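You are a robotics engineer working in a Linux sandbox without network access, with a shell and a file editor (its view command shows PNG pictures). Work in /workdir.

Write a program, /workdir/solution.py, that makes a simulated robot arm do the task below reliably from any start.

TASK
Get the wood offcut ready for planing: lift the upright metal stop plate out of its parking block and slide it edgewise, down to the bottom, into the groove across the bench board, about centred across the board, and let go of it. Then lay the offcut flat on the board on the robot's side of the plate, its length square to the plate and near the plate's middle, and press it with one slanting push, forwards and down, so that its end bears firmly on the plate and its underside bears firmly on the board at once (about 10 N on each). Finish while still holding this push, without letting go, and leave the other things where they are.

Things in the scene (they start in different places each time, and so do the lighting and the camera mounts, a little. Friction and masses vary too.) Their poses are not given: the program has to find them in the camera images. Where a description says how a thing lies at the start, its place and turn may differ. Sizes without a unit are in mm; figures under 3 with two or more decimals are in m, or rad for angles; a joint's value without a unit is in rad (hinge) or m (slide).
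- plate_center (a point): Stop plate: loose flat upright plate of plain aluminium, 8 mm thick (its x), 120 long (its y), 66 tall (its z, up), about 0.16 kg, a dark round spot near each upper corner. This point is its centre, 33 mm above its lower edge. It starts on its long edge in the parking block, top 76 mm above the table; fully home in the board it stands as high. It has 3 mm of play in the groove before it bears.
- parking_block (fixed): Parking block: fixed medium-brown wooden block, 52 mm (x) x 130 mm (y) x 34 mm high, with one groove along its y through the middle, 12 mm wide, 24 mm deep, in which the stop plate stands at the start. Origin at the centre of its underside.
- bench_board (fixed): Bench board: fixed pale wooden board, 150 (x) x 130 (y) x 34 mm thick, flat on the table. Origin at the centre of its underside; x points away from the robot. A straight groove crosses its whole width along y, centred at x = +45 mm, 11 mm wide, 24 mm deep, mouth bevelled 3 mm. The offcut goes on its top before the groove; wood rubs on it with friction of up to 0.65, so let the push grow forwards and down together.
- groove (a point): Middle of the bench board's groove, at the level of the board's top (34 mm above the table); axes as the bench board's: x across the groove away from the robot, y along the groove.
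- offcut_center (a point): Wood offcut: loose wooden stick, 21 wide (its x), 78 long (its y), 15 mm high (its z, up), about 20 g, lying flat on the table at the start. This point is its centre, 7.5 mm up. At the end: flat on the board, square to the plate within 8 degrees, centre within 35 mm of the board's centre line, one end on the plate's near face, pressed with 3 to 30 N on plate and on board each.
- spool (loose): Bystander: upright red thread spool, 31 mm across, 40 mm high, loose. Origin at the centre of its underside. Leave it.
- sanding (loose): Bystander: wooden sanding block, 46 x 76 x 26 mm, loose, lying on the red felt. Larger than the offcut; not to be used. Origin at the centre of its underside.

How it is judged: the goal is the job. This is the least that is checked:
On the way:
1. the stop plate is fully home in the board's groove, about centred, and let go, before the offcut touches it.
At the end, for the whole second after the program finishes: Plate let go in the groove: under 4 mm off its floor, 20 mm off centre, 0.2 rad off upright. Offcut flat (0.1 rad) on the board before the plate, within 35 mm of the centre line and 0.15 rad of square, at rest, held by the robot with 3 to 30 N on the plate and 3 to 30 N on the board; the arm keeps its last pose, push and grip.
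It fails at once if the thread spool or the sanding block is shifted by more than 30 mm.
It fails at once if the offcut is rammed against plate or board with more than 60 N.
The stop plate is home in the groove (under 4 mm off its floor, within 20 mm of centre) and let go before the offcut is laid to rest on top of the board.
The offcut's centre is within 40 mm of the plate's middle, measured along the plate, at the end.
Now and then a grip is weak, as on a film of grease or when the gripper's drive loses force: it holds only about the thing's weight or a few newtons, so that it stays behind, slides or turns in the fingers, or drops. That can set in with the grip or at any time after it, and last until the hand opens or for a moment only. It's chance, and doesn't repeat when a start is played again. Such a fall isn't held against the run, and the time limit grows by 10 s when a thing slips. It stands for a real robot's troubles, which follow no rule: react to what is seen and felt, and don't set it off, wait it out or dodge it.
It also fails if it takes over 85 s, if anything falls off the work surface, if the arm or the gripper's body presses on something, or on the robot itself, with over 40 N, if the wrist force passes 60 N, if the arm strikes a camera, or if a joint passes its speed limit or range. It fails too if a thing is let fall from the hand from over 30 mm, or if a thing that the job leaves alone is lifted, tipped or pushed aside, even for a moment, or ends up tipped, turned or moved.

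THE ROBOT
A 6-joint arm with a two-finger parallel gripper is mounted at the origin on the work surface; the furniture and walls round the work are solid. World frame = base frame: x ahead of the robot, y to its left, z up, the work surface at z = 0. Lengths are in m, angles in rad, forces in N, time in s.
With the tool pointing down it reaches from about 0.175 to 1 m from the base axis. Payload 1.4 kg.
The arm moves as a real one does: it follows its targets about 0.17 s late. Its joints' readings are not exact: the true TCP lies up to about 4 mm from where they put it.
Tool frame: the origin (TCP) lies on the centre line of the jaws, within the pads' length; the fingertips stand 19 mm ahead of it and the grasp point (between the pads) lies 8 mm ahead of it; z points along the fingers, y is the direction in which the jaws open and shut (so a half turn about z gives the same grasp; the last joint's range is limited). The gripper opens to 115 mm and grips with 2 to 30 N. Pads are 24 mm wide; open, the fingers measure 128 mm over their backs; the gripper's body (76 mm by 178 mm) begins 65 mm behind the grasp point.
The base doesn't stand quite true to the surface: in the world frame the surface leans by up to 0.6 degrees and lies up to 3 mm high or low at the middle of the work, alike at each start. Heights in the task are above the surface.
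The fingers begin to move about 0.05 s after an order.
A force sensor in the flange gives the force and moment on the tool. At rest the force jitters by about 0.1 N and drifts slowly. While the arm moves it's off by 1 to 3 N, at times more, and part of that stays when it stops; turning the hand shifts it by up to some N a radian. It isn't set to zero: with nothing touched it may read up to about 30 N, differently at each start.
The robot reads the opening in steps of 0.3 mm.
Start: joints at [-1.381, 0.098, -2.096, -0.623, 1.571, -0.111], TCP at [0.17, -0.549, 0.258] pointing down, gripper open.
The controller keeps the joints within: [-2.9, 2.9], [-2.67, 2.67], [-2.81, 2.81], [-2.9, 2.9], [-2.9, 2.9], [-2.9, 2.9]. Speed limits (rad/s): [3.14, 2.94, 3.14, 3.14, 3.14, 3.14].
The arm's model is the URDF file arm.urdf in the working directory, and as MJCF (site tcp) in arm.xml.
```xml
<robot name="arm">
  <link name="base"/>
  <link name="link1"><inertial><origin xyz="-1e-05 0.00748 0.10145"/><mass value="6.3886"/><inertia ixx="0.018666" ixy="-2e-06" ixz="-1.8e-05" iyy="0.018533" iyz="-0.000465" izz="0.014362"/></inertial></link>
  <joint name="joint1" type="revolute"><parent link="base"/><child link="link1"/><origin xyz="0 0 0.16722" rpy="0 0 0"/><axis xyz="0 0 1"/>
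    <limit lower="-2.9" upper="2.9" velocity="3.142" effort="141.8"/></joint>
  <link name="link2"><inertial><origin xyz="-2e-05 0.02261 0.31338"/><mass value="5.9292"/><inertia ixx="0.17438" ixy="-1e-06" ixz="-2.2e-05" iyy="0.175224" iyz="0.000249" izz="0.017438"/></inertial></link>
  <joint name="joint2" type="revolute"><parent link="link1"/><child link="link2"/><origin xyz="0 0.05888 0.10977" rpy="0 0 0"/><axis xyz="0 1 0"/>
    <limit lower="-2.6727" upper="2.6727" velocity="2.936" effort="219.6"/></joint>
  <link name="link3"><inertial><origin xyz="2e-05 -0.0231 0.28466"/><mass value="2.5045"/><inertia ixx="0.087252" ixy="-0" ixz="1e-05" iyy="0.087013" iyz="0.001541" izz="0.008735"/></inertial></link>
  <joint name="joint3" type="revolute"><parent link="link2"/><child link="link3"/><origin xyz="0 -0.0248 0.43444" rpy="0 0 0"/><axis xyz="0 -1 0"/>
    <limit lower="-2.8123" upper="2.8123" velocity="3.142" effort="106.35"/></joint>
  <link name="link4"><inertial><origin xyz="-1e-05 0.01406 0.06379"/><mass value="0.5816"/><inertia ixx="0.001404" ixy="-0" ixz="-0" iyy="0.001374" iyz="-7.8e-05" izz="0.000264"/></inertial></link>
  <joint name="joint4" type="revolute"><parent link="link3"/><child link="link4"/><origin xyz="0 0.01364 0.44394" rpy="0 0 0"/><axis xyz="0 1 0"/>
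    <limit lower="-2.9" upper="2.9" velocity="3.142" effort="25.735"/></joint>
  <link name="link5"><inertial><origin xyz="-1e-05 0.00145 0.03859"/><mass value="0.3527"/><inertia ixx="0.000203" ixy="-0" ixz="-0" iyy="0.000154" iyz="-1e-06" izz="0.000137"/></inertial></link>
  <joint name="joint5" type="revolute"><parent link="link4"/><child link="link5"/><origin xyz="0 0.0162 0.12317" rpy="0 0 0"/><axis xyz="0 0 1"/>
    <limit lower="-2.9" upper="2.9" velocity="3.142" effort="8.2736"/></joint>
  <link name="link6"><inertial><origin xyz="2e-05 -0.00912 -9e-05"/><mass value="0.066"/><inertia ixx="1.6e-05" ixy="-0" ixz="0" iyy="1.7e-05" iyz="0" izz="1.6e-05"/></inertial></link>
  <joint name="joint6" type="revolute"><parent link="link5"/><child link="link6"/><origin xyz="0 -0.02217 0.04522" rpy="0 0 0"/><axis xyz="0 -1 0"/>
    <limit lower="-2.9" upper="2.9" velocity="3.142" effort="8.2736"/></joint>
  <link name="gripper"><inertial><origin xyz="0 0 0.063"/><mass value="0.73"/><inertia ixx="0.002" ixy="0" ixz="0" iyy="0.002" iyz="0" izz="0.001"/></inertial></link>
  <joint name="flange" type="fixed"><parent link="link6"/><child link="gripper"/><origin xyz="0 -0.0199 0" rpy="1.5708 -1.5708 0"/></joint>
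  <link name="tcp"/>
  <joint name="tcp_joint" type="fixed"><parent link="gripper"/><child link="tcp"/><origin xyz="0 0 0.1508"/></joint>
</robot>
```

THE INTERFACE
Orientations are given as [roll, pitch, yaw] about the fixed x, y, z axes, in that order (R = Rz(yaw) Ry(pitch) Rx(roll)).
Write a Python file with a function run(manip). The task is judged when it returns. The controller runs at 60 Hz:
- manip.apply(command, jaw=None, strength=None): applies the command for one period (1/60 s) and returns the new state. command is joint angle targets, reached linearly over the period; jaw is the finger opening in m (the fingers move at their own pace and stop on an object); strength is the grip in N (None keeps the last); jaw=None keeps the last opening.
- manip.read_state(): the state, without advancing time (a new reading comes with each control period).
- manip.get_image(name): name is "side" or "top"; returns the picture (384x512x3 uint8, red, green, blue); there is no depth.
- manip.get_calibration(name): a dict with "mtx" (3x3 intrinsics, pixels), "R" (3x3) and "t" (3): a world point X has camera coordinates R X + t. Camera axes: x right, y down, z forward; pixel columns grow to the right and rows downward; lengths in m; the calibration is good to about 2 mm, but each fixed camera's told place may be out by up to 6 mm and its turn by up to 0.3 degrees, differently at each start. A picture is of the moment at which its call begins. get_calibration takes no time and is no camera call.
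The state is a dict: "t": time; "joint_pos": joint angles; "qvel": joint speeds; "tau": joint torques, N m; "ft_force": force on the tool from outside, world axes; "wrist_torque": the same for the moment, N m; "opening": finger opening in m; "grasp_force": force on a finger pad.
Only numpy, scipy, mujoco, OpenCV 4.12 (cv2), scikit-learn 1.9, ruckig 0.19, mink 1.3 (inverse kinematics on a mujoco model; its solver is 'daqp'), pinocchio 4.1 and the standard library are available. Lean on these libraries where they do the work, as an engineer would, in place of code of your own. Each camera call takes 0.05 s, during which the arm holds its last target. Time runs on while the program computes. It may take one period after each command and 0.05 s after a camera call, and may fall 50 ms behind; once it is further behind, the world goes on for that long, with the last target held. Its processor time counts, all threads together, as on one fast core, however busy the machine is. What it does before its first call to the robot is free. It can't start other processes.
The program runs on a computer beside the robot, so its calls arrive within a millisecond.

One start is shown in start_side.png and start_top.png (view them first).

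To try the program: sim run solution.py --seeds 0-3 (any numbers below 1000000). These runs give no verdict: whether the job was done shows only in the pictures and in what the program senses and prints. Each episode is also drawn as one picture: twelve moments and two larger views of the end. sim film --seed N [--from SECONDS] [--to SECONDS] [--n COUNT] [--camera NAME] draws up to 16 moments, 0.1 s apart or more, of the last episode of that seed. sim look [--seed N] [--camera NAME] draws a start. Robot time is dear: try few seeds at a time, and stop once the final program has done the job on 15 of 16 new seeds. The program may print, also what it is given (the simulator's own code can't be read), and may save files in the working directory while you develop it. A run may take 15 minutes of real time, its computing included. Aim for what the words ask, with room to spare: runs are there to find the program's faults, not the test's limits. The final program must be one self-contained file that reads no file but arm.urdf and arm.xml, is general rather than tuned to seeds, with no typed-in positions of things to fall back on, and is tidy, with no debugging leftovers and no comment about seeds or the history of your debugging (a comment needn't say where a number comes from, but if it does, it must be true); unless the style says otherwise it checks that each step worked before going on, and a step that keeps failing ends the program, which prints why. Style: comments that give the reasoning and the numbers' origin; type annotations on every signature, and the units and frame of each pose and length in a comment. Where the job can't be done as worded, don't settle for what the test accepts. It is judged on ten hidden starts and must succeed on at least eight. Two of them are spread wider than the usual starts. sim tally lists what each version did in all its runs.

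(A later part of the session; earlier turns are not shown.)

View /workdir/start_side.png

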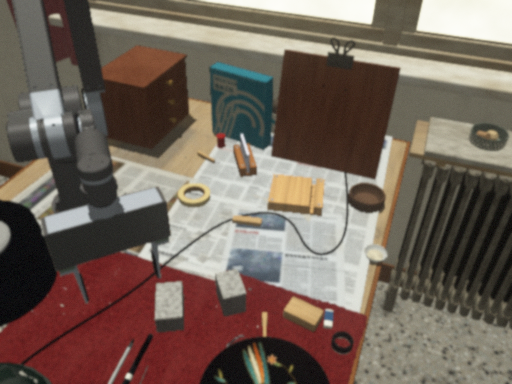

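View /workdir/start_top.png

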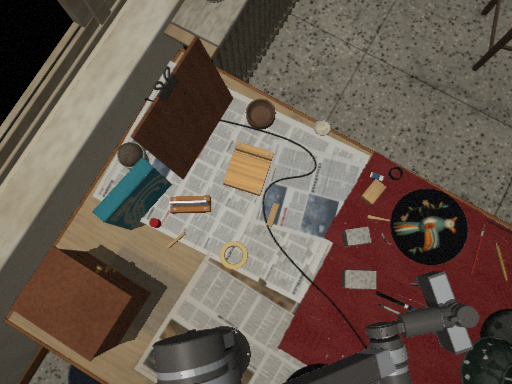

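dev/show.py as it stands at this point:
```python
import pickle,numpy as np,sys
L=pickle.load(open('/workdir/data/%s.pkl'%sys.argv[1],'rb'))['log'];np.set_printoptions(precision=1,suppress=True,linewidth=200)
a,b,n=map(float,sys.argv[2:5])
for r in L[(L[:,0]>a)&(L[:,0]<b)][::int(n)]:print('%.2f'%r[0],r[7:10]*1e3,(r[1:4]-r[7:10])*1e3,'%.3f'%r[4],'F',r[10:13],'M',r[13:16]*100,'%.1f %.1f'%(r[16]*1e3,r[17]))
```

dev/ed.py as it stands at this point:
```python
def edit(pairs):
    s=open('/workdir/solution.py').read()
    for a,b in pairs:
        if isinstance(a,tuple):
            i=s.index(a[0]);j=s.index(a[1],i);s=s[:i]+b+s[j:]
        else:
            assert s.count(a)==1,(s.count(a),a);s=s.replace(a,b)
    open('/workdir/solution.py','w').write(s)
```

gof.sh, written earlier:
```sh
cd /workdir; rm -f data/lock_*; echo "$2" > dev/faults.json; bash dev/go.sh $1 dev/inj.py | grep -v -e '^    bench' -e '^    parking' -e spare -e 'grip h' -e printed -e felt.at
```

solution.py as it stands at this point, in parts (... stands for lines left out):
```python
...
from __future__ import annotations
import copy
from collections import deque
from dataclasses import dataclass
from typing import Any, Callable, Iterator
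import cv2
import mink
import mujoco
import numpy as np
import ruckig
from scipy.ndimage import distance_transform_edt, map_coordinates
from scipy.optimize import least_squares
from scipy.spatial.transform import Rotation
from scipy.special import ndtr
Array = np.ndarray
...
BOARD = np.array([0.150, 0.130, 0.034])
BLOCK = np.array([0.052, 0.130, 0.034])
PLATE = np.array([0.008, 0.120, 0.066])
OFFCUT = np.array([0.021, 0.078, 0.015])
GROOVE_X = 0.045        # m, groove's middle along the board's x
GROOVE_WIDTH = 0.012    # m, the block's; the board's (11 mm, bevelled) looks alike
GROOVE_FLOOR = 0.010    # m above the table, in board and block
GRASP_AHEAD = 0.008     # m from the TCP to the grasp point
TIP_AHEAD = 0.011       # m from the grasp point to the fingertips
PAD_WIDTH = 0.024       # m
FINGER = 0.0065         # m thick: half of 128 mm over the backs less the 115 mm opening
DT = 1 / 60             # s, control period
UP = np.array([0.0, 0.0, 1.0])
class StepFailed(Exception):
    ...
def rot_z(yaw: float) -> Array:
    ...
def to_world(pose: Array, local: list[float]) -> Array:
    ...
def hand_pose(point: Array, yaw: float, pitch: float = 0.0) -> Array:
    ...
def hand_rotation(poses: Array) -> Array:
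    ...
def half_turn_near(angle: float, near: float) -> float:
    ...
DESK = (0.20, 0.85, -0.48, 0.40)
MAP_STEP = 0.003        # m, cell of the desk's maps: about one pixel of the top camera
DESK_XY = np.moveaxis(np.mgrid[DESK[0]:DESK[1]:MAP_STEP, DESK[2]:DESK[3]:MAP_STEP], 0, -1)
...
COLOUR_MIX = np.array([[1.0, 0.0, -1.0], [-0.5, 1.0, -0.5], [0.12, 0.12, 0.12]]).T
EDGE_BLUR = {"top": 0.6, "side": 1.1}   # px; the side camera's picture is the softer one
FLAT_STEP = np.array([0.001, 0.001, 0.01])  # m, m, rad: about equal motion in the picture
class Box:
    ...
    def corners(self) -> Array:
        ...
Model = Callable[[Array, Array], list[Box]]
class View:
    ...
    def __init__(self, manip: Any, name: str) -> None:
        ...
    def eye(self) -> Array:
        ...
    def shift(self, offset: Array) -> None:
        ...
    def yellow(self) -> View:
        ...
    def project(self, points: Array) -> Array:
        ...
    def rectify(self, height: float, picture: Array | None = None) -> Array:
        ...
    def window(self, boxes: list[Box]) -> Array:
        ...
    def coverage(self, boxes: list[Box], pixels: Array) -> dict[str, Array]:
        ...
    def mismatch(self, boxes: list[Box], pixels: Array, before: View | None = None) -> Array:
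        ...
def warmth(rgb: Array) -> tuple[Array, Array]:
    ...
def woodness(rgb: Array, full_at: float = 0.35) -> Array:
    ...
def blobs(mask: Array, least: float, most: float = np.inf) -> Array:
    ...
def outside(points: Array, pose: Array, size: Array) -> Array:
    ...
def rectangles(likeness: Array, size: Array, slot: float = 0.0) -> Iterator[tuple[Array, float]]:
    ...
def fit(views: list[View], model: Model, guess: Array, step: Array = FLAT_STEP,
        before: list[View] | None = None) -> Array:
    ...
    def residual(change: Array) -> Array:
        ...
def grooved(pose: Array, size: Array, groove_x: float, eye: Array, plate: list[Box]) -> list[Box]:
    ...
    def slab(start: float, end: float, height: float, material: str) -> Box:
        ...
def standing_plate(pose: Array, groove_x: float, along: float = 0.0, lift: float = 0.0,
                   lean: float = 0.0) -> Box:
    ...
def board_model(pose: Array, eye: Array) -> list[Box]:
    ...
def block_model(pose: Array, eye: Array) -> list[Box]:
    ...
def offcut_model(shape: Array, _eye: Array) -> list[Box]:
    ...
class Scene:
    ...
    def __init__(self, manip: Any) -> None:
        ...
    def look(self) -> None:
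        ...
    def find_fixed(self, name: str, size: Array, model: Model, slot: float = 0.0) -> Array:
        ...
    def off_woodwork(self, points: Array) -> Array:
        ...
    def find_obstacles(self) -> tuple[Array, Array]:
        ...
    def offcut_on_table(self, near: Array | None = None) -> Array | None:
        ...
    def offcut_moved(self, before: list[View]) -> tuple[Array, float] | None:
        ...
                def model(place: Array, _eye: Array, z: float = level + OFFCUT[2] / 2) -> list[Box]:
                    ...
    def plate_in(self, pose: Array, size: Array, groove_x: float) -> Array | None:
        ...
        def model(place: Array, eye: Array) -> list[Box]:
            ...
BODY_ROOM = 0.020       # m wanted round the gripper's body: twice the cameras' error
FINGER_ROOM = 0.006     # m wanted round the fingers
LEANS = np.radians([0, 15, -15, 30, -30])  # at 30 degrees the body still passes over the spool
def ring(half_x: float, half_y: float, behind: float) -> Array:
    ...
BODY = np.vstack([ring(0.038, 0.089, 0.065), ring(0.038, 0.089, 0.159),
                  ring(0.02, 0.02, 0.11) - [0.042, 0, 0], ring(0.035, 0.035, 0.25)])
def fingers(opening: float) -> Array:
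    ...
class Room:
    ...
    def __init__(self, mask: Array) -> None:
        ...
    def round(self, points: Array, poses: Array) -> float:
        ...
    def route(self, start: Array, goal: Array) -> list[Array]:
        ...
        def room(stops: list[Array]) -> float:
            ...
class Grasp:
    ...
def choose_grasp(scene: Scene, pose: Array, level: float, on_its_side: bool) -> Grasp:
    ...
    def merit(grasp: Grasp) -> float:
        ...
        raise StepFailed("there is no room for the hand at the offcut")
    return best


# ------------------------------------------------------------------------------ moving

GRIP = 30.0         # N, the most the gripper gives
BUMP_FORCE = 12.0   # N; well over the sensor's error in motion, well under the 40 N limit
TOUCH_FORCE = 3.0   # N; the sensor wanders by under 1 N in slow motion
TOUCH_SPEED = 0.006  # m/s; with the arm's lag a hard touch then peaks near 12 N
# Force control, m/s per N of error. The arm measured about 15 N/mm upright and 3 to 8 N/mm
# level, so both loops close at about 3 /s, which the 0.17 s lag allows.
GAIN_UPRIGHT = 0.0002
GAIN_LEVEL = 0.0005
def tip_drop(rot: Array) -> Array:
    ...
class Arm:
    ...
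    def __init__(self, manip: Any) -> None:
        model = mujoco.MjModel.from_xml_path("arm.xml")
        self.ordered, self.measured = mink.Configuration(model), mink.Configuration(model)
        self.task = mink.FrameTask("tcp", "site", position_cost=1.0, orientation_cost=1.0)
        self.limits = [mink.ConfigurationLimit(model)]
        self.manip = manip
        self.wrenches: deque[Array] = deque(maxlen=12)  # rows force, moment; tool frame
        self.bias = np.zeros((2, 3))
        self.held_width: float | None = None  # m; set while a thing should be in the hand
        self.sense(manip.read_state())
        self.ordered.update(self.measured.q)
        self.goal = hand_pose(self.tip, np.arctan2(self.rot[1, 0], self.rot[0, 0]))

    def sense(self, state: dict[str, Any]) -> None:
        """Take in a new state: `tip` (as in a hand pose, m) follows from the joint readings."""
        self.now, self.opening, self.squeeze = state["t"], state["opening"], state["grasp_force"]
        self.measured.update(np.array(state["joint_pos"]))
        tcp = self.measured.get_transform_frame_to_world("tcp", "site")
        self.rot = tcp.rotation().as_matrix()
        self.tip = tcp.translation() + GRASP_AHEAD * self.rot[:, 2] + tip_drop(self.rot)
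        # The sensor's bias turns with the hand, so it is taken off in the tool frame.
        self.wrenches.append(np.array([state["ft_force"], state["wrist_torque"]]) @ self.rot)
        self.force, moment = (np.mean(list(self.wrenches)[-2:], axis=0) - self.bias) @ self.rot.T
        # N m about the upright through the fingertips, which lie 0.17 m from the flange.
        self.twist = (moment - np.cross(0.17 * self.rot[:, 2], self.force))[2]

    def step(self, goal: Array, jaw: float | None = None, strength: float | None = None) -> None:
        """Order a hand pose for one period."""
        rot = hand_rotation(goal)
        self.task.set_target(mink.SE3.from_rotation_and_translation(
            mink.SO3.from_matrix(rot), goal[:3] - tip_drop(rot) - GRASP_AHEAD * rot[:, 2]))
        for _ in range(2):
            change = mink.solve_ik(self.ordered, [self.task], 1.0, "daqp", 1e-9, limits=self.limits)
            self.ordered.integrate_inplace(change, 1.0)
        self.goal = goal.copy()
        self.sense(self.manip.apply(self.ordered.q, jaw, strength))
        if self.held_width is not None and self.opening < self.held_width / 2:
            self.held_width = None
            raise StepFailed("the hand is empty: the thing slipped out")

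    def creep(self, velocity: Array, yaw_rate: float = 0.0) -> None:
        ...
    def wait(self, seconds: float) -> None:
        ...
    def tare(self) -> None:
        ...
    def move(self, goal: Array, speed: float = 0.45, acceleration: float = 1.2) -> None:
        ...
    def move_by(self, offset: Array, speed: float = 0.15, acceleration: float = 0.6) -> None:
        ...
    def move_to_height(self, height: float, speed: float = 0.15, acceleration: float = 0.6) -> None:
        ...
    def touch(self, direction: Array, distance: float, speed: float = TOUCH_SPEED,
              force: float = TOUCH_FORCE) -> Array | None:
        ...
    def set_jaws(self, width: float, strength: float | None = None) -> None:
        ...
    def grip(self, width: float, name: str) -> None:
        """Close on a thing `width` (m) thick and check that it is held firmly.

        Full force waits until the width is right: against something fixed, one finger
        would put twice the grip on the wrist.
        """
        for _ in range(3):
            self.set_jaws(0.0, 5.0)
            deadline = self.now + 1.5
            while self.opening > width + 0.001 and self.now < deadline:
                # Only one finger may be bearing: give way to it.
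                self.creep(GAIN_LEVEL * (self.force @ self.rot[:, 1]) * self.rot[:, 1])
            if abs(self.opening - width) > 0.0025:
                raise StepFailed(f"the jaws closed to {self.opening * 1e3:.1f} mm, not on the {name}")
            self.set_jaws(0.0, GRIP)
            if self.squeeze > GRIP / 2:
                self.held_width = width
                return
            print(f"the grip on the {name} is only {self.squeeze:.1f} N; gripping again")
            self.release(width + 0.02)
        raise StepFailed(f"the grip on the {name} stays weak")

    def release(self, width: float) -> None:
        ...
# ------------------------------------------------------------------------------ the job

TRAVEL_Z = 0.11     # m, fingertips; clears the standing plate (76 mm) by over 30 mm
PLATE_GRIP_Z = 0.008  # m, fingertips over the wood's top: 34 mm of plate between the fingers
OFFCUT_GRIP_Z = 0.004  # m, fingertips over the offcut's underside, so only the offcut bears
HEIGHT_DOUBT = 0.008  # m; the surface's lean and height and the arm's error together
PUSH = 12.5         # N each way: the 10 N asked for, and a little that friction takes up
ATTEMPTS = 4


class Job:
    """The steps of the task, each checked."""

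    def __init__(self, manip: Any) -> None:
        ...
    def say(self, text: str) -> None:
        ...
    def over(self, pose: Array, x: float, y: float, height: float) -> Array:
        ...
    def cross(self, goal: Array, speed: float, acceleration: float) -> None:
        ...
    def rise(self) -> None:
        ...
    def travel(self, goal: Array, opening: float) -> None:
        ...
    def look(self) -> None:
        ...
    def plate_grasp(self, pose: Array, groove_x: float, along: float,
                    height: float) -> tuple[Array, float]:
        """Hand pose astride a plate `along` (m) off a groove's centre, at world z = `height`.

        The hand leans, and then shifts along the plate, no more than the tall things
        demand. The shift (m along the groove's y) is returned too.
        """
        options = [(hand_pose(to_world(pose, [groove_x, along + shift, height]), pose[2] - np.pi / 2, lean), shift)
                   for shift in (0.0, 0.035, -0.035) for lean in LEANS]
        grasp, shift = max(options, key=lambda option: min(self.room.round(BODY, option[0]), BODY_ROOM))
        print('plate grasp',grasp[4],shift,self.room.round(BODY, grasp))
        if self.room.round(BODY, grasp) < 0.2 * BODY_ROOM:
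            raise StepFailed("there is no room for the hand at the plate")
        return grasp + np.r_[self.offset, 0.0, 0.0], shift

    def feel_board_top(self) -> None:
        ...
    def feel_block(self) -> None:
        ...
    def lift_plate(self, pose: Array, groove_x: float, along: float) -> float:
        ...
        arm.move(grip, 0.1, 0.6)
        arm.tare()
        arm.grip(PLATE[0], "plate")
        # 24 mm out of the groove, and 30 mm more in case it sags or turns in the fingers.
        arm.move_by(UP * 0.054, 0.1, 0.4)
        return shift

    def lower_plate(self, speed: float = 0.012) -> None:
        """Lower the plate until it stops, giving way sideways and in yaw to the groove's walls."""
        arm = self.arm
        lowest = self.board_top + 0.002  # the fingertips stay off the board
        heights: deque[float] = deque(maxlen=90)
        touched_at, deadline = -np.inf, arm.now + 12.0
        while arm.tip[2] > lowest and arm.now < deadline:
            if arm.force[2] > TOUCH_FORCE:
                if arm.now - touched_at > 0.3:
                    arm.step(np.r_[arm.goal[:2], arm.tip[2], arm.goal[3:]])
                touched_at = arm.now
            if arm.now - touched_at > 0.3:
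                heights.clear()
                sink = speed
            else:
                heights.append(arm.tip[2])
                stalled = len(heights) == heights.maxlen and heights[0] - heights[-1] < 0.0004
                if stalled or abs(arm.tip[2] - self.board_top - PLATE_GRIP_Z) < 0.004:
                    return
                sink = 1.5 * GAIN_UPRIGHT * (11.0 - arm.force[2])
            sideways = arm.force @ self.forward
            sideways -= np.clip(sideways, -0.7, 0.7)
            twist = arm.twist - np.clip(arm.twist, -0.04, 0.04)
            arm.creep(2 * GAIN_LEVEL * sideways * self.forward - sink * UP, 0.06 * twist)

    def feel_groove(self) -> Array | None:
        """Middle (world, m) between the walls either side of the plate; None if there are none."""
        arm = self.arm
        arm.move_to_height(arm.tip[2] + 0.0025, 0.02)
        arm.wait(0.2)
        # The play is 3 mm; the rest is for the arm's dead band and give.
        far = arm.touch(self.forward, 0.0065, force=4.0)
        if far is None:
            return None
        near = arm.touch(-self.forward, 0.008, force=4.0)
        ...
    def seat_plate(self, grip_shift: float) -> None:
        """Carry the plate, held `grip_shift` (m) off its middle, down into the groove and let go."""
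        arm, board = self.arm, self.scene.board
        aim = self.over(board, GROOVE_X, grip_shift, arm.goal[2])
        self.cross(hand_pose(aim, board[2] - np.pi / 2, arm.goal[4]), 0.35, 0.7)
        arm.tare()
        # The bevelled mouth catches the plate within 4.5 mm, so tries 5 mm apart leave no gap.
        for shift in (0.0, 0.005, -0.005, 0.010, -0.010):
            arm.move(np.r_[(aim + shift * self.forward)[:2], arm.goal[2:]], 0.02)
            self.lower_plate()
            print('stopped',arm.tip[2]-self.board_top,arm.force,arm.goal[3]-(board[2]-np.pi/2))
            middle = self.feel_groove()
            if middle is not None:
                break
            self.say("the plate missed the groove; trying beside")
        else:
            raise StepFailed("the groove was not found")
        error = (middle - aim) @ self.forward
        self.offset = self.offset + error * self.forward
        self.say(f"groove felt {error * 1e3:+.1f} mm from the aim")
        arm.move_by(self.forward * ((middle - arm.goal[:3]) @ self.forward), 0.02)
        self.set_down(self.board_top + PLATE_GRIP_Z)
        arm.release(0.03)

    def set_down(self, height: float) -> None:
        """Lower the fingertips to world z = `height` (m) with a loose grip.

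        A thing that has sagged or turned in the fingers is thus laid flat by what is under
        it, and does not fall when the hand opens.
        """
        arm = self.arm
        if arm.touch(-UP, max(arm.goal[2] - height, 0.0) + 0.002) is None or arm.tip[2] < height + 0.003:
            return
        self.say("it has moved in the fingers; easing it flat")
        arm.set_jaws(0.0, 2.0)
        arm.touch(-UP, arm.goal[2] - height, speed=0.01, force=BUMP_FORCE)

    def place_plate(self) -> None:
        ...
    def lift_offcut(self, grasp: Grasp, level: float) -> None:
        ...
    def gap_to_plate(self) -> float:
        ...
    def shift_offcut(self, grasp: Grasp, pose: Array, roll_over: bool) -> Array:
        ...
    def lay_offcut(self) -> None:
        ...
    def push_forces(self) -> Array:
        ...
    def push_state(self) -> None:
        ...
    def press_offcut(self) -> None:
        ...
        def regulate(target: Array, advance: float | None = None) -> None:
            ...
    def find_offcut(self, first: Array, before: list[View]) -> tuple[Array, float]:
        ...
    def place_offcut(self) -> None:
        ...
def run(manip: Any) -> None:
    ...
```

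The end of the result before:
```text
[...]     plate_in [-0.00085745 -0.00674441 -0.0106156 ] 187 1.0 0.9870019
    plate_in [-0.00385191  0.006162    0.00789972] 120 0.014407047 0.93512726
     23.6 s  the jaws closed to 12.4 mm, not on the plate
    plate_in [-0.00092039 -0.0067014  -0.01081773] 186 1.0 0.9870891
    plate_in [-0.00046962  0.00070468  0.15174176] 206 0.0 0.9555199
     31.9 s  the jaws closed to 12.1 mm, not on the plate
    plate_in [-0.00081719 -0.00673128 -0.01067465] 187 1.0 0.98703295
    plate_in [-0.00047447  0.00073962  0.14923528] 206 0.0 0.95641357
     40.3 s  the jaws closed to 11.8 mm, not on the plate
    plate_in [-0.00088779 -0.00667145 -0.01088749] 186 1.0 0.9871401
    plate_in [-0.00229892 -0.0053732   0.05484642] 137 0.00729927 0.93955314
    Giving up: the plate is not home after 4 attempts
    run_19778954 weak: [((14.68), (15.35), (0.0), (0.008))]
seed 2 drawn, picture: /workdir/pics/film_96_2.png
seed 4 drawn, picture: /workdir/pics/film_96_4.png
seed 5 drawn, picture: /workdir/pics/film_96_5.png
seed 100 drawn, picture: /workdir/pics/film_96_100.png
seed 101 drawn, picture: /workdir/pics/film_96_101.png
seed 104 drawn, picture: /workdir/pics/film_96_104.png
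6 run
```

```bash
cd /workdir; python dev/show.py run_19778954 14 15.6 6; echo;python dev/show.py run_19778954 21 24 6; echo; python dev/show.py run_19779772 41 43 5; sim film --seed 104 --from 14.4 --to 24 --n 6 --camera side
python - <<'E'
import pickle,numpy as np,glob
o=[]
for n in sorted(glob.glob('data/run_19*.pkl')):
    L=pickle.load(open(n,'rb'))['log']
    if L.ndim<2:continue
    d=np.linalg.norm(L[15:,10:13]-L[:-15,10:13],axis=1);m=(L[15:,9]>.1)&(L[:-15,9]>.07)&(L[15:,0]>2);o.append(d[m].max().round(1))
print(np.array(o))
E
```

```text
14.02 [418.6  23.5  40.6] [-0. -0.  0.] -1.630 F [-0.1  0.1  0.6] M [ 0.  0. -1.] 8.0 30.0
14.12 [418.6  23.5  40.6] [-0. -0.  0.] -1.630 F [-0.1  0.2  0.7] M [ 0.   0.  -0.2] 8.0 30.0
14.22 [418.6  23.5  40.6] [-0.  -0.   0.8] -1.630 F [-0.1  0.2  0.5] M [ 0.   0.  -0.8] 8.0 30.0
14.32 [418.3  23.5  40.7] [ 0.3 -0.   4.9] -1.630 F [-0.3  0.2 -1.1] M [ 0.   0.  -0.3] 8.0 30.0
14.42 [418.2  23.5  42.8] [ 0.4 -0.  10.8] -1.630 F [ 0.5  0.  -2.1] M [ 0.   0.  -0.7] 8.0 30.0
14.52 [418.3  23.5  48.7] [ 0.3 -0.  14.8] -1.630 F [ 0.3  0.1 -2.2] M [ 0.   0.  -0.6] 8.0 30.0
14.62 [418.7  23.5  57.9] [-0.  -0.  15.5] -1.630 F [ 0.2  0.1 -0.8] M [ 0.   0.  -0.4] 8.0 30.0
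14.72 [419.2  23.4  68.5] [-0.6  0.1 14.8] -1.630 F [-0.9  0.4 -0.2] M [ 0.   0.  -0.6] 9.3 0.0
14.82 [419.1  23.4  78.5] [-0.5  0.  12.1] -1.630 F [-0.   0.5 -0.1] M [0.  0.  0.4] 9.9 0.0
14.92 [419.1  23.4  87.4] [-0.5  0.   6.6] -1.630 F [-0.1  0.3  0.2] M [ 0.   0.  -0.6] 9.9 0.0
15.02 [419.6  23.4  93.4] [-0.9  0.1  1.2] -1.630 F [-0.5  0.7  0.4] M [ 0.   0.  -1.1] 9.9 0.0
15.12 [419.3  23.4  95. ] [ 0.  -0.9 -0.4] -1.631 F [ 0.2 -0.   0.1] M [ 0.   0.  -0.5] 9.9 0.0
15.22 [418.9  23.3  94.4] [ 5.1 -6.9  0.1] -1.637 F [0.1 0.7 0.1] M [ 0.   0.  -1.2] 9.9 0.0
15.32 [421.3  19.9  94.3] [ 12.8 -16.6   0.3] -1.652 F [-0.6  0.6  0.1] M [0.  0.  0.1] 6.7 0.0
15.42 [428.6  10.5  94.4] [  9.9 -13.2   0.2] -1.658 F [-0.4  1.5  0.2] M [ 0.   0.  -1.1] 1.9 0.0
15.52 [437.    1.   94.7] [ 1.6 -3.7 -0.1] -1.658 F [ 1.  -0.5  0.6] M [ 0.   0.  -1.2] 13.4 0.0

21.02 [428.5  15.7  71.9] [ -1.7   0.7 -25.5] -1.630 F [1.  0.  0.5] M [ 0.   0.  -0.7] 39.9 0.0
21.12 [426.8  15.9  54.3] [ -0.    0.5 -13.3] -1.630 F [ 0.2 -0.5  1.5] M [ 0.   0.  -1.3] 39.9 0.0
21.22 [425.   16.1  42.9] [ 1.8  0.3 -2.4] -1.630 F [-0.4  0.2 -0.1] M [ 0.   0.  -0.1] 39.9 0.0
21.32 [425.1  16.1  39.8] [1.7 0.3 0.8] -1.630 F [-0.1  0.2  0.8] M [ 0.   0.  -0.3] 39.9 0.0
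21.42 [426.7  16.1  41. ] [ 0.1  0.3 -0.5] -1.630 F [-0.2  0.5  0.7] M [ 0.   0.  -0.3] 39.9 0.0
21.52 [427.4  16.2  41.7] [-0.6  0.2 -1.1] -1.630 F [-0.5  0.2 -0.2] M [0. 0. 0.] 39.9 0.0
21.62 [427.5  16.3  41.8] [-0.7  0.1 -1.2] -1.630 F [-0.3 -0.2  0.1] M [0. 0. 0.] 39.9 0.0
21.72 [427.5  16.4  41.8] [-0.7  0.1 -1.2] -1.630 F [ 0.1 -0.2  0.1] M [ 0.   0.  -0.4] 39.2 0.0
21.82 [427.4  16.4  41.6] [-0.6  0.1 -1. ] -1.630 F [ 0.4 -0.2  0.3] M [ 0.   0.  -0.6] 27.8 0.0
21.92 [426.7  16.5  41. ] [ 0.1 -0.  -0.5] -1.630 F [-9.3  0.3 10.8] M [0.  0.  2.5] 15.9 6.3
22.02 [426.6  16.5  41. ] [ 0.3 -0.  -0.4] -1.630 F [-9.7  0.2 14.4] M [0.  0.  2.5] 15.6 6.4
22.12 [426.6  16.5  41. ] [-0.1 -0.  -0.4] -1.630 F [-9.8  0.1 14.2] M [0. 0. 3.] 15.6 6.4
22.22 [426.5  16.5  41. ] [-0.5  0.  -0.4] -1.630 F [-9.7 -0.  14.4] M [0.  0.  2.4] 15.3 6.4
22.32 [426.3  16.5  41. ] [-0.7  0.  -0.4] -1.630 F [-9.6  0.4 15.6] M [0.  0.  2.5] 15.0 6.5
22.42 [426.   16.5  41. ] [-0.9  0.  -0.4] -1.630 F [-8.3  0.2 15.4] M [0. 0. 3.] 14.7 6.4
22.52 [425.9  16.5  41. ] [-1.2  0.  -0.4] -1.630 F [-6.3 -0.2 13.6] M [0.  0.  2.8] 14.4 6.2
22.62 [425.8  16.5  41. ] [-1.3  0.  -0.5] -1.630 F [-4.7 -0.2 11.5] M [0.  0.  2.5] 14.4 6.0
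22.72 [425.6  16.6  41.1] [-1.4  0.  -0.5] -1.630 F [-3.4 -0.2 10.3] M [0.  0.  2.5] 14.0 5.8
22.82 [425.5  16.6  41.1] [-1.4  0.  -0.5] -1.630 F [-3.  -0.3  9.7] M [0.  0.  1.9] 14.0 5.6
22.92 [425.3  16.6  41.1] [-1.4  0.  -0.5] -1.630 F [-2.6 -0.5  9.3] M [0.  0.  2.5] 13.7 5.5
23.02 [425.1  16.6  41.1] [-1.3  0.  -0.5] -1.630 F [-2.9 -0.   9.5] M [0.  0.  1.6] 13.7 5.5
23.12 [424.9  16.6  41.1] [-1.3 -0.  -0.5] -1.630 F [-3.   0.2  9.7] M [0.  0.  1.6] 13.4 5.5
23.22 [424.7  16.7  41. ] [-1.3 -0.  -0.5] -1.630 F [-3.  -0.1  9.4] M [0. 0. 2.] 13.1 5.5
23.32 [424.6  16.7  41. ] [-1.3 -0.  -0.5] -1.630 F [-3.2  0.   9.4] M [0.  0.  1.5] 13.1 5.5
23.42 [424.4  16.7  41. ] [-1.2 -0.  -0.4] -1.630 F [-3.6  0.   9.8] M [0.  0.  2.2] 12.8 5.5
23.52 [424.1  16.7  41. ] [-1.2 -0.1 -0.4] -1.630 F [-3.7  0.1  9.9] M [0.  0.  1.9] 12.4 5.5
23.62 [423.9  16.8  40.9] [-1.  -0.1 -0.3] -1.630 F [-1.6  0.2  4.9] M [0.  0.  0.5] 12.8 0.1
23.72 [423.8  16.8  40.8] [-0.9 -0.1 -0.3] -1.630 F [ 0.9 -0.   0.1] M [ 0.   0.  -1.4] 24.2 0.0
23.82 [423.5  16.9  40.7] [-0.5 -0.2 -0.1] -1.630 F [ 0.6 -0.1  0.4] M [ 0.   0.  -0.6] 29.3 0.0
23.92 [423.1  16.9  40.5] [-0.2 -0.2  0.1] -1.630 F [ 0.6 -0.1  0.8] M [ 0.   0.  -0.7] 30.0 0.0

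41.02 [ 187.1 -538.   233.3] [-16.9 -10.4   4.3] -1.270 F [-13.2 -13.9   1.3] M [  0.    0.  -49.7] 30.0 0.0
41.10 [ 176.  -544.7  236.2] [-5.7 -3.7  1.5] -1.270 F [-13.7 -13.9   2.3] M [  0.    0.  -51.7] 30.0 0.0
41.18 [ 171.8 -546.8  236.7] [-1.6 -1.7  0.9] -1.270 F [-13.2 -14.1   2. ] M [  0.    0.  -53.6] 30.0 0.0
41.91 [ 170.3 -548.4  237.6] [ 0.1  0.1 -0.1] -1.269 F [-13.2 -14.    2.1] M [  0.    0.  -53.6] 30.6 0.0
41.99 [ 170.3 -548.4  237.6] [ 3.7  3.7 -3.4] -1.259 F [-13.1 -14.    2.4] M [  0.    0.  -53.6] 39.9 0.0
42.08 [ 171.1 -547.4  236.7] [13.3 14.  -8.5] -1.225 F [-14.3 -14.5   2.7] M [  0.    0.  -59.2] 45.0 0.0
42.16 [ 176.5 -542.3  233.3] [ 21.4  28.5 -11.2] -1.166 F [-14.7 -15.5   3.3] M [  0.    0.  -66.6] 45.9 0.0
42.24 [ 186.9 -529.6  226.6] [ 24.7  43.7 -10.5] -1.082 F [-15.1 -16.9   4.5] M [  0.    0.  -79.6] 45.9 0.0
42.33 [ 199.8 -508.9  219.6] [25.4 58.  -9.5] -0.975 F [-15.1 -18.4   3.5] M [  0.    0.  -99.1] 45.9 0.0
42.41 [ 213.5 -480.6  213.4] [25.3 67.2 -9.4] -0.857 F [-16.7 -22.5   4.1] M [   0.     0.  -129.5] 45.9 0.0
42.49 [ 227.4 -446.5  207.7] [25.1 70.6 -9.8] -0.738 F [-17.7 -26.6   5.6] M [   0.     0.  -165.2] 45.9 0.0
42.58 [ 241.2 -409.8  202.2] [ 24.9  71.3 -10.3] -0.619 F [-17.  -30.1   5.2] M [   0.     0.  -205.3] 45.9 0.0
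42.66 [ 255.  -372.5  196.7] [ 24.7  71.5 -10.9] -0.499 F [-16.5 -34.3   5.8] M [   0.    0. -252.] 45.9 0.0
42.74 [ 268.8 -335.1  191.1] [ 24.6  71.7 -11.3] -0.380 F [-16.2 -38.1   7.4] M [   0.     0.  -300.8] 45.9 0.0
42.83 [ 282.3 -298.   185.2] [-2.6 -2.9  0.6] -0.499 F [-13.9 -41.7   7.9] M [   0.     0.  -351.1] 45.9 0.0
42.91 [ 285.3 -283.9  182.6] [-32.9 -92.   15.4] -0.738 F [-11.8 -38.1   6.9] M [   0.     0.  -354.4] 45.9 0.0
42.99 [ 274.5 -318.3  189.4] [-27.5 -72.7  11. ] -0.785 F [-14.9 -37.7   7.7] M [   0.     0.  -312.5] 46.6 0.0
picture: /workdir/pics/part_2_104.png
[ 7.6  9.8  5.4 11.   7.8  4.1  7.7  9.   4.4 11.2  7.7  4.8 15.2]
```

```bash
cd /workdir; python - <<'E'
import sys;sys.path.insert(0,'dev')
from ed import edit
edit([
('# rows force, moment; tool frame','# rows: force, moment; world axes'),
(("        # The sensor's bias turns with the hand",'        # N m about'),'''        self.wrenches.append(np.array([state["ft_force"], state["wrist_torque"]]))
        self.force, moment = np.mean(list(self.wrenches)[-2:], axis=0) - self.bias
'''),
('BUMP_FORCE = 12.0 ','BUMP_FORCE = 15.0 '),
('''            deadline = self.now + 1.5
''','''            deadline = self.now + 3.0
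'''),
('self.creep(GAIN_LEVEL * (self.force @ self.rot[:, 1]) * self.rot[:, 1])','''self.creep(2 * GAIN_LEVEL * (self.force @ self.rot[:, 1]) * self.rot[:, 1]
                           + GAIN_UPRIGHT * max(self.force[2] - TOUCH_FORCE, 0.0) * UP)'''),
('''            if self.squeeze > GRIP / 2:
''','''            if self.firm:
'''),
('''    def step(self, goal''','''    @property
    def firm(self) -> bool:
        """Whether the fingers press with anything like the full grip."""
        return self.squeeze > GRIP / 2

    def step(self, goal'''),
(('    def lower_plate','            sideways = arm.force @'),'''    def lower_plate(self) -> bool:
        """Lower the plate until it stops, giving way sideways and in yaw to the groove's walls.

        False if, once it bears on something, the fingers prove too weak or slide down it.
        """
        arm = self.arm
        heights: deque[float] = deque(maxlen=90)  # of the last 1.5 s of bearing
        touched_at = -np.inf
        while arm.tip[2] > self.board_top + 0.002:  # the fingertips stay off the board
            if arm.force[2] > TOUCH_FORCE:
                if arm.now - touched_at > 0.3:  # a fresh touch: take back the goal's lead
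                    heights.clear()
                    first_height = arm.tip[2]
                    arm.step(np.r_[arm.goal[:2], arm.tip[2], arm.goal[3:]])
                touched_at = arm.now
            sink = 0.012
            if arm.now - touched_at <= 0.3:
                heights.append(arm.tip[2])
                if not arm.firm or first_height - arm.tip[2] > 0.006:  # twice the bevel's depth
                    return False
                stalled = len(heights) == heights.maxlen and heights[0] - heights[-1] < 0.0004
                if stalled or abs(first_height - self.board_top - PLATE_GRIP_Z) < 0.004:
                    return True
                sink = 1.5 * GAIN_UPRIGHT * (11.0 - arm.force[2])
'''),
('''0.06 * twist)
''','''0.06 * twist)
        return False

    def regrip_plate(self) -> None:
        """Take a fresh hold of the plate, which stands on its edge between the fingers."""
        self.say("the plate slides in the fingers; gripping again")
        self.arm.release(PLATE[0] + 0.008)
        # This height has 13 mm of a plate that is home, and 37 mm of one on the board's top.
        self.arm.move_to_height(self.board_top + 0.029)
        self.arm.tare()
        self.arm.grip(PLATE[0], "plate")
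'''),
('''            self.lower_plate()
''','''            if not self.lower_plate():
                self.regrip_plate()
'''),
('ATTEMPTS = 4','ATTEMPTS = 5'),
('speed=0.01, force=BUMP_FORCE','speed=0.01, force=12.0'),
])
E
bash dev/gof.sh 4,101,104,106 '[{"weak":0.008,"t":1,"aim":-0.007,"side":-0.523},{"side":0.523,"aim":0.003},{"w":0.008,"t":0.3,"d":0.3},{"weak":0.008,"t":2.5,"yaw":-0.025}]' | grep -v -e 'plate grasp' -e cand | cut -c1-200
```

```text
seed 4: ran (78.51 s, 1.31 s of it while the program computed)
  peaks (forces smoothed over 0.04 s; joint_speed as a share of its limit): {'wrist_N': 17.91, 'joint_speed': 0.6}
    FAULT {'weak': 0.008, 't': 1, 'aim': -0.007, 'side': -0.523}
     11.0 s  parking block felt +1.6 mm from where it is seen
     18.9 s  the plate slides in the fingers; gripping again
    stopped 0.029031940263825474 [-0.0435276   0.13666656  0.18151417] 2.220446049250313e-16
     22.0 s  the plate missed the groove; trying beside
    stopped 0.004978981000351289 [-1.0074796   0.3130981   3.73418767] 0.009927062614254467
    walls 0.0031554086246609395
     27.2 s  groove felt +8.3 mm from the aim
    plate_in [-0.00349255 -0.00269275  0.00701195] 208 0.0 0.9903474
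     30.6 s  plate seen -3.5 mm off centre, -2.7 mm up
     30.6 s  a plain grasp will not do here; moving the offcut to the board first
    table -6.846154329578566e-05
    table 0.00012647114283032002
    laid 0.0023552374398477655
     57.4 s  the fingers slid down the offcut
    moved 0.034 [ 0.617      -0.207       1.13446401] 0.6205936670303345 True
    table -0.0001092311893468173
    laid 0.0038364328294465885
    bear 74.4083 [6.25817684 6.71460882]
    end 0.0036813935793680655 -0.0025549539398149954 0.1375486640182726
     77.2 s  holding 12.6 N forwards and 13.2 N down
    run_19885826 weak: [((14.27), (18.95), (1.9), (0.008)), ((51.63), (57.4), (18.8), (0.021))]
seed 101: ran (58.52 s, 1.0 s of it while the program computed)
  peaks (forces smoothed over 0.04 s; joint_speed as a share of its limit): {'wrist_N': 17.94, 'joint_speed': 0.56}
    FAULT {'side': 0.523, 'aim': 0.003}
     10.7 s  parking block felt -1.0 mm from where it is seen
    stopped 0.007074096104045358 [-0.19528245  0.30598234  5.45853333] 0.005385550366588054
    walls 0.0030074515536175966
     24.3 s  groove felt -3.9 mm from the aim
    plate_in [ 0.00251085 -0.00099825  0.01380355] 209 0.00060292287 0.99170965
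     27.8 s  plate seen +2.5 mm off centre, -1.0 mm up
     27.8 s  a plain grasp will not do here; moving the offcut to the board first
    table 0.0031223293951715345
    detour -0.020439359779318662 -0.016408169898977833 -0.016408169898977833
    table 0.00015732378766968036
    laid 0.003933572938743503
    bear 54.4167 [6.02265487 7.25194817]
    end 0.0037954335026393893 -0.00024963642890473564 0.09075762703156956
     57.2 s  holding 12.6 N forwards and 13.6 N down
    run_19877987 weak: []
seed 104: ran (53.88 s, 1.36 s of it while the program computed)
  peaks (forces smoothed over 0.04 s; joint_speed as a share of its limit): {'wrist_N': 18.61, 'joint_speed': 0.62}
    FAULT {'w': 0.008, 't': 0.3, 'd': 0.3}
     10.8 s  parking block felt +3.4 mm from where it is seen
    inject at 13.475 [0.41823016 0.02352058 0.04273916]
     13.9 s  the hand is empty: the thing slipped out
    plate_in [-0.00088062 -0.00670252 -0.01050482] 187 1.0 0.9870915
    plate_in [-0.00400717  0.00232094 -0.00518298] 104 0.009100712 0.93687516
    stopped 0.005477111031152386 [-0.54316429  0.72064041  6.07206769] -1.770772044040747e-05
    walls 0.0026905793406525715
     30.4 s  groove felt +0.7 mm from the aim
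    plate_in [ 0.00288179 -0.00112614  0.00047898] 211 0.0 0.9891944
     33.7 s  plate seen +2.9 mm off centre, -1.1 mm up
    table 0.0010977985352101493
    laid 0.00438744802282922
    bear 49.775 [5.67960421 6.50446738]
    end 0.004033054726662995 -0.0017037294026232483 -0.011484475644071209
     52.6 s  holding 12.4 N forwards and 14.1 N down
    run_19874593 weak: [((13.54), (13.91), (0.0), (0.008))]
seed 106: ran (48.94 s, 1.04 s of it while the program computed)
  peaks (forces smoothed over 0.04 s; joint_speed as a share of its limit): {'wrist_N': 18.17, 'joint_speed': 0.59}
    FAULT {'weak': 0.008, 't': 2.5, 'yaw': -0.025}
     10.8 s  parking block felt -1.7 mm from where it is seen
     20.8 s  the plate slides in the fingers; gripping again
    stopped 0.028952916750737037 [ 1.91131337 -1.51436373 -0.91610246] 7.053383586996809e-05
    walls 0.0022037319115513964
     24.4 s  groove felt +1.0 mm from the aim
     25.2 s  it has moved in the fingers; easing it flat
    plate_in [-0.00460131 -0.00125742  0.00943733] 216 0.0 0.99060255
     30.2 s  plate seen -4.6 mm off centre, -1.3 mm up
    table 0.0009127978228060645
    laid 0.004016739544372837
    bear 44.8417 [4.7353053  5.68802337]
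    end 0.0038865919440376 -0.0004134014851467707 0.0743528593889264
     47.6 s  holding 12.6 N forwards and 13.4 N down
    run_19876669 weak: [((15.62), (20.82), (2.0), (0.008)), ((25.19), (27.61), (1.9), (0.008))]
seed 4 drawn, picture: /workdir/pics/film_100_4.png
seed 101 drawn, picture: /workdir/pics/film_100_101.png
seed 104 drawn, picture: /workdir/pics/film_100_104.png
seed 106 drawn, picture: /workdir/pics/film_100_106.png
4 run
```

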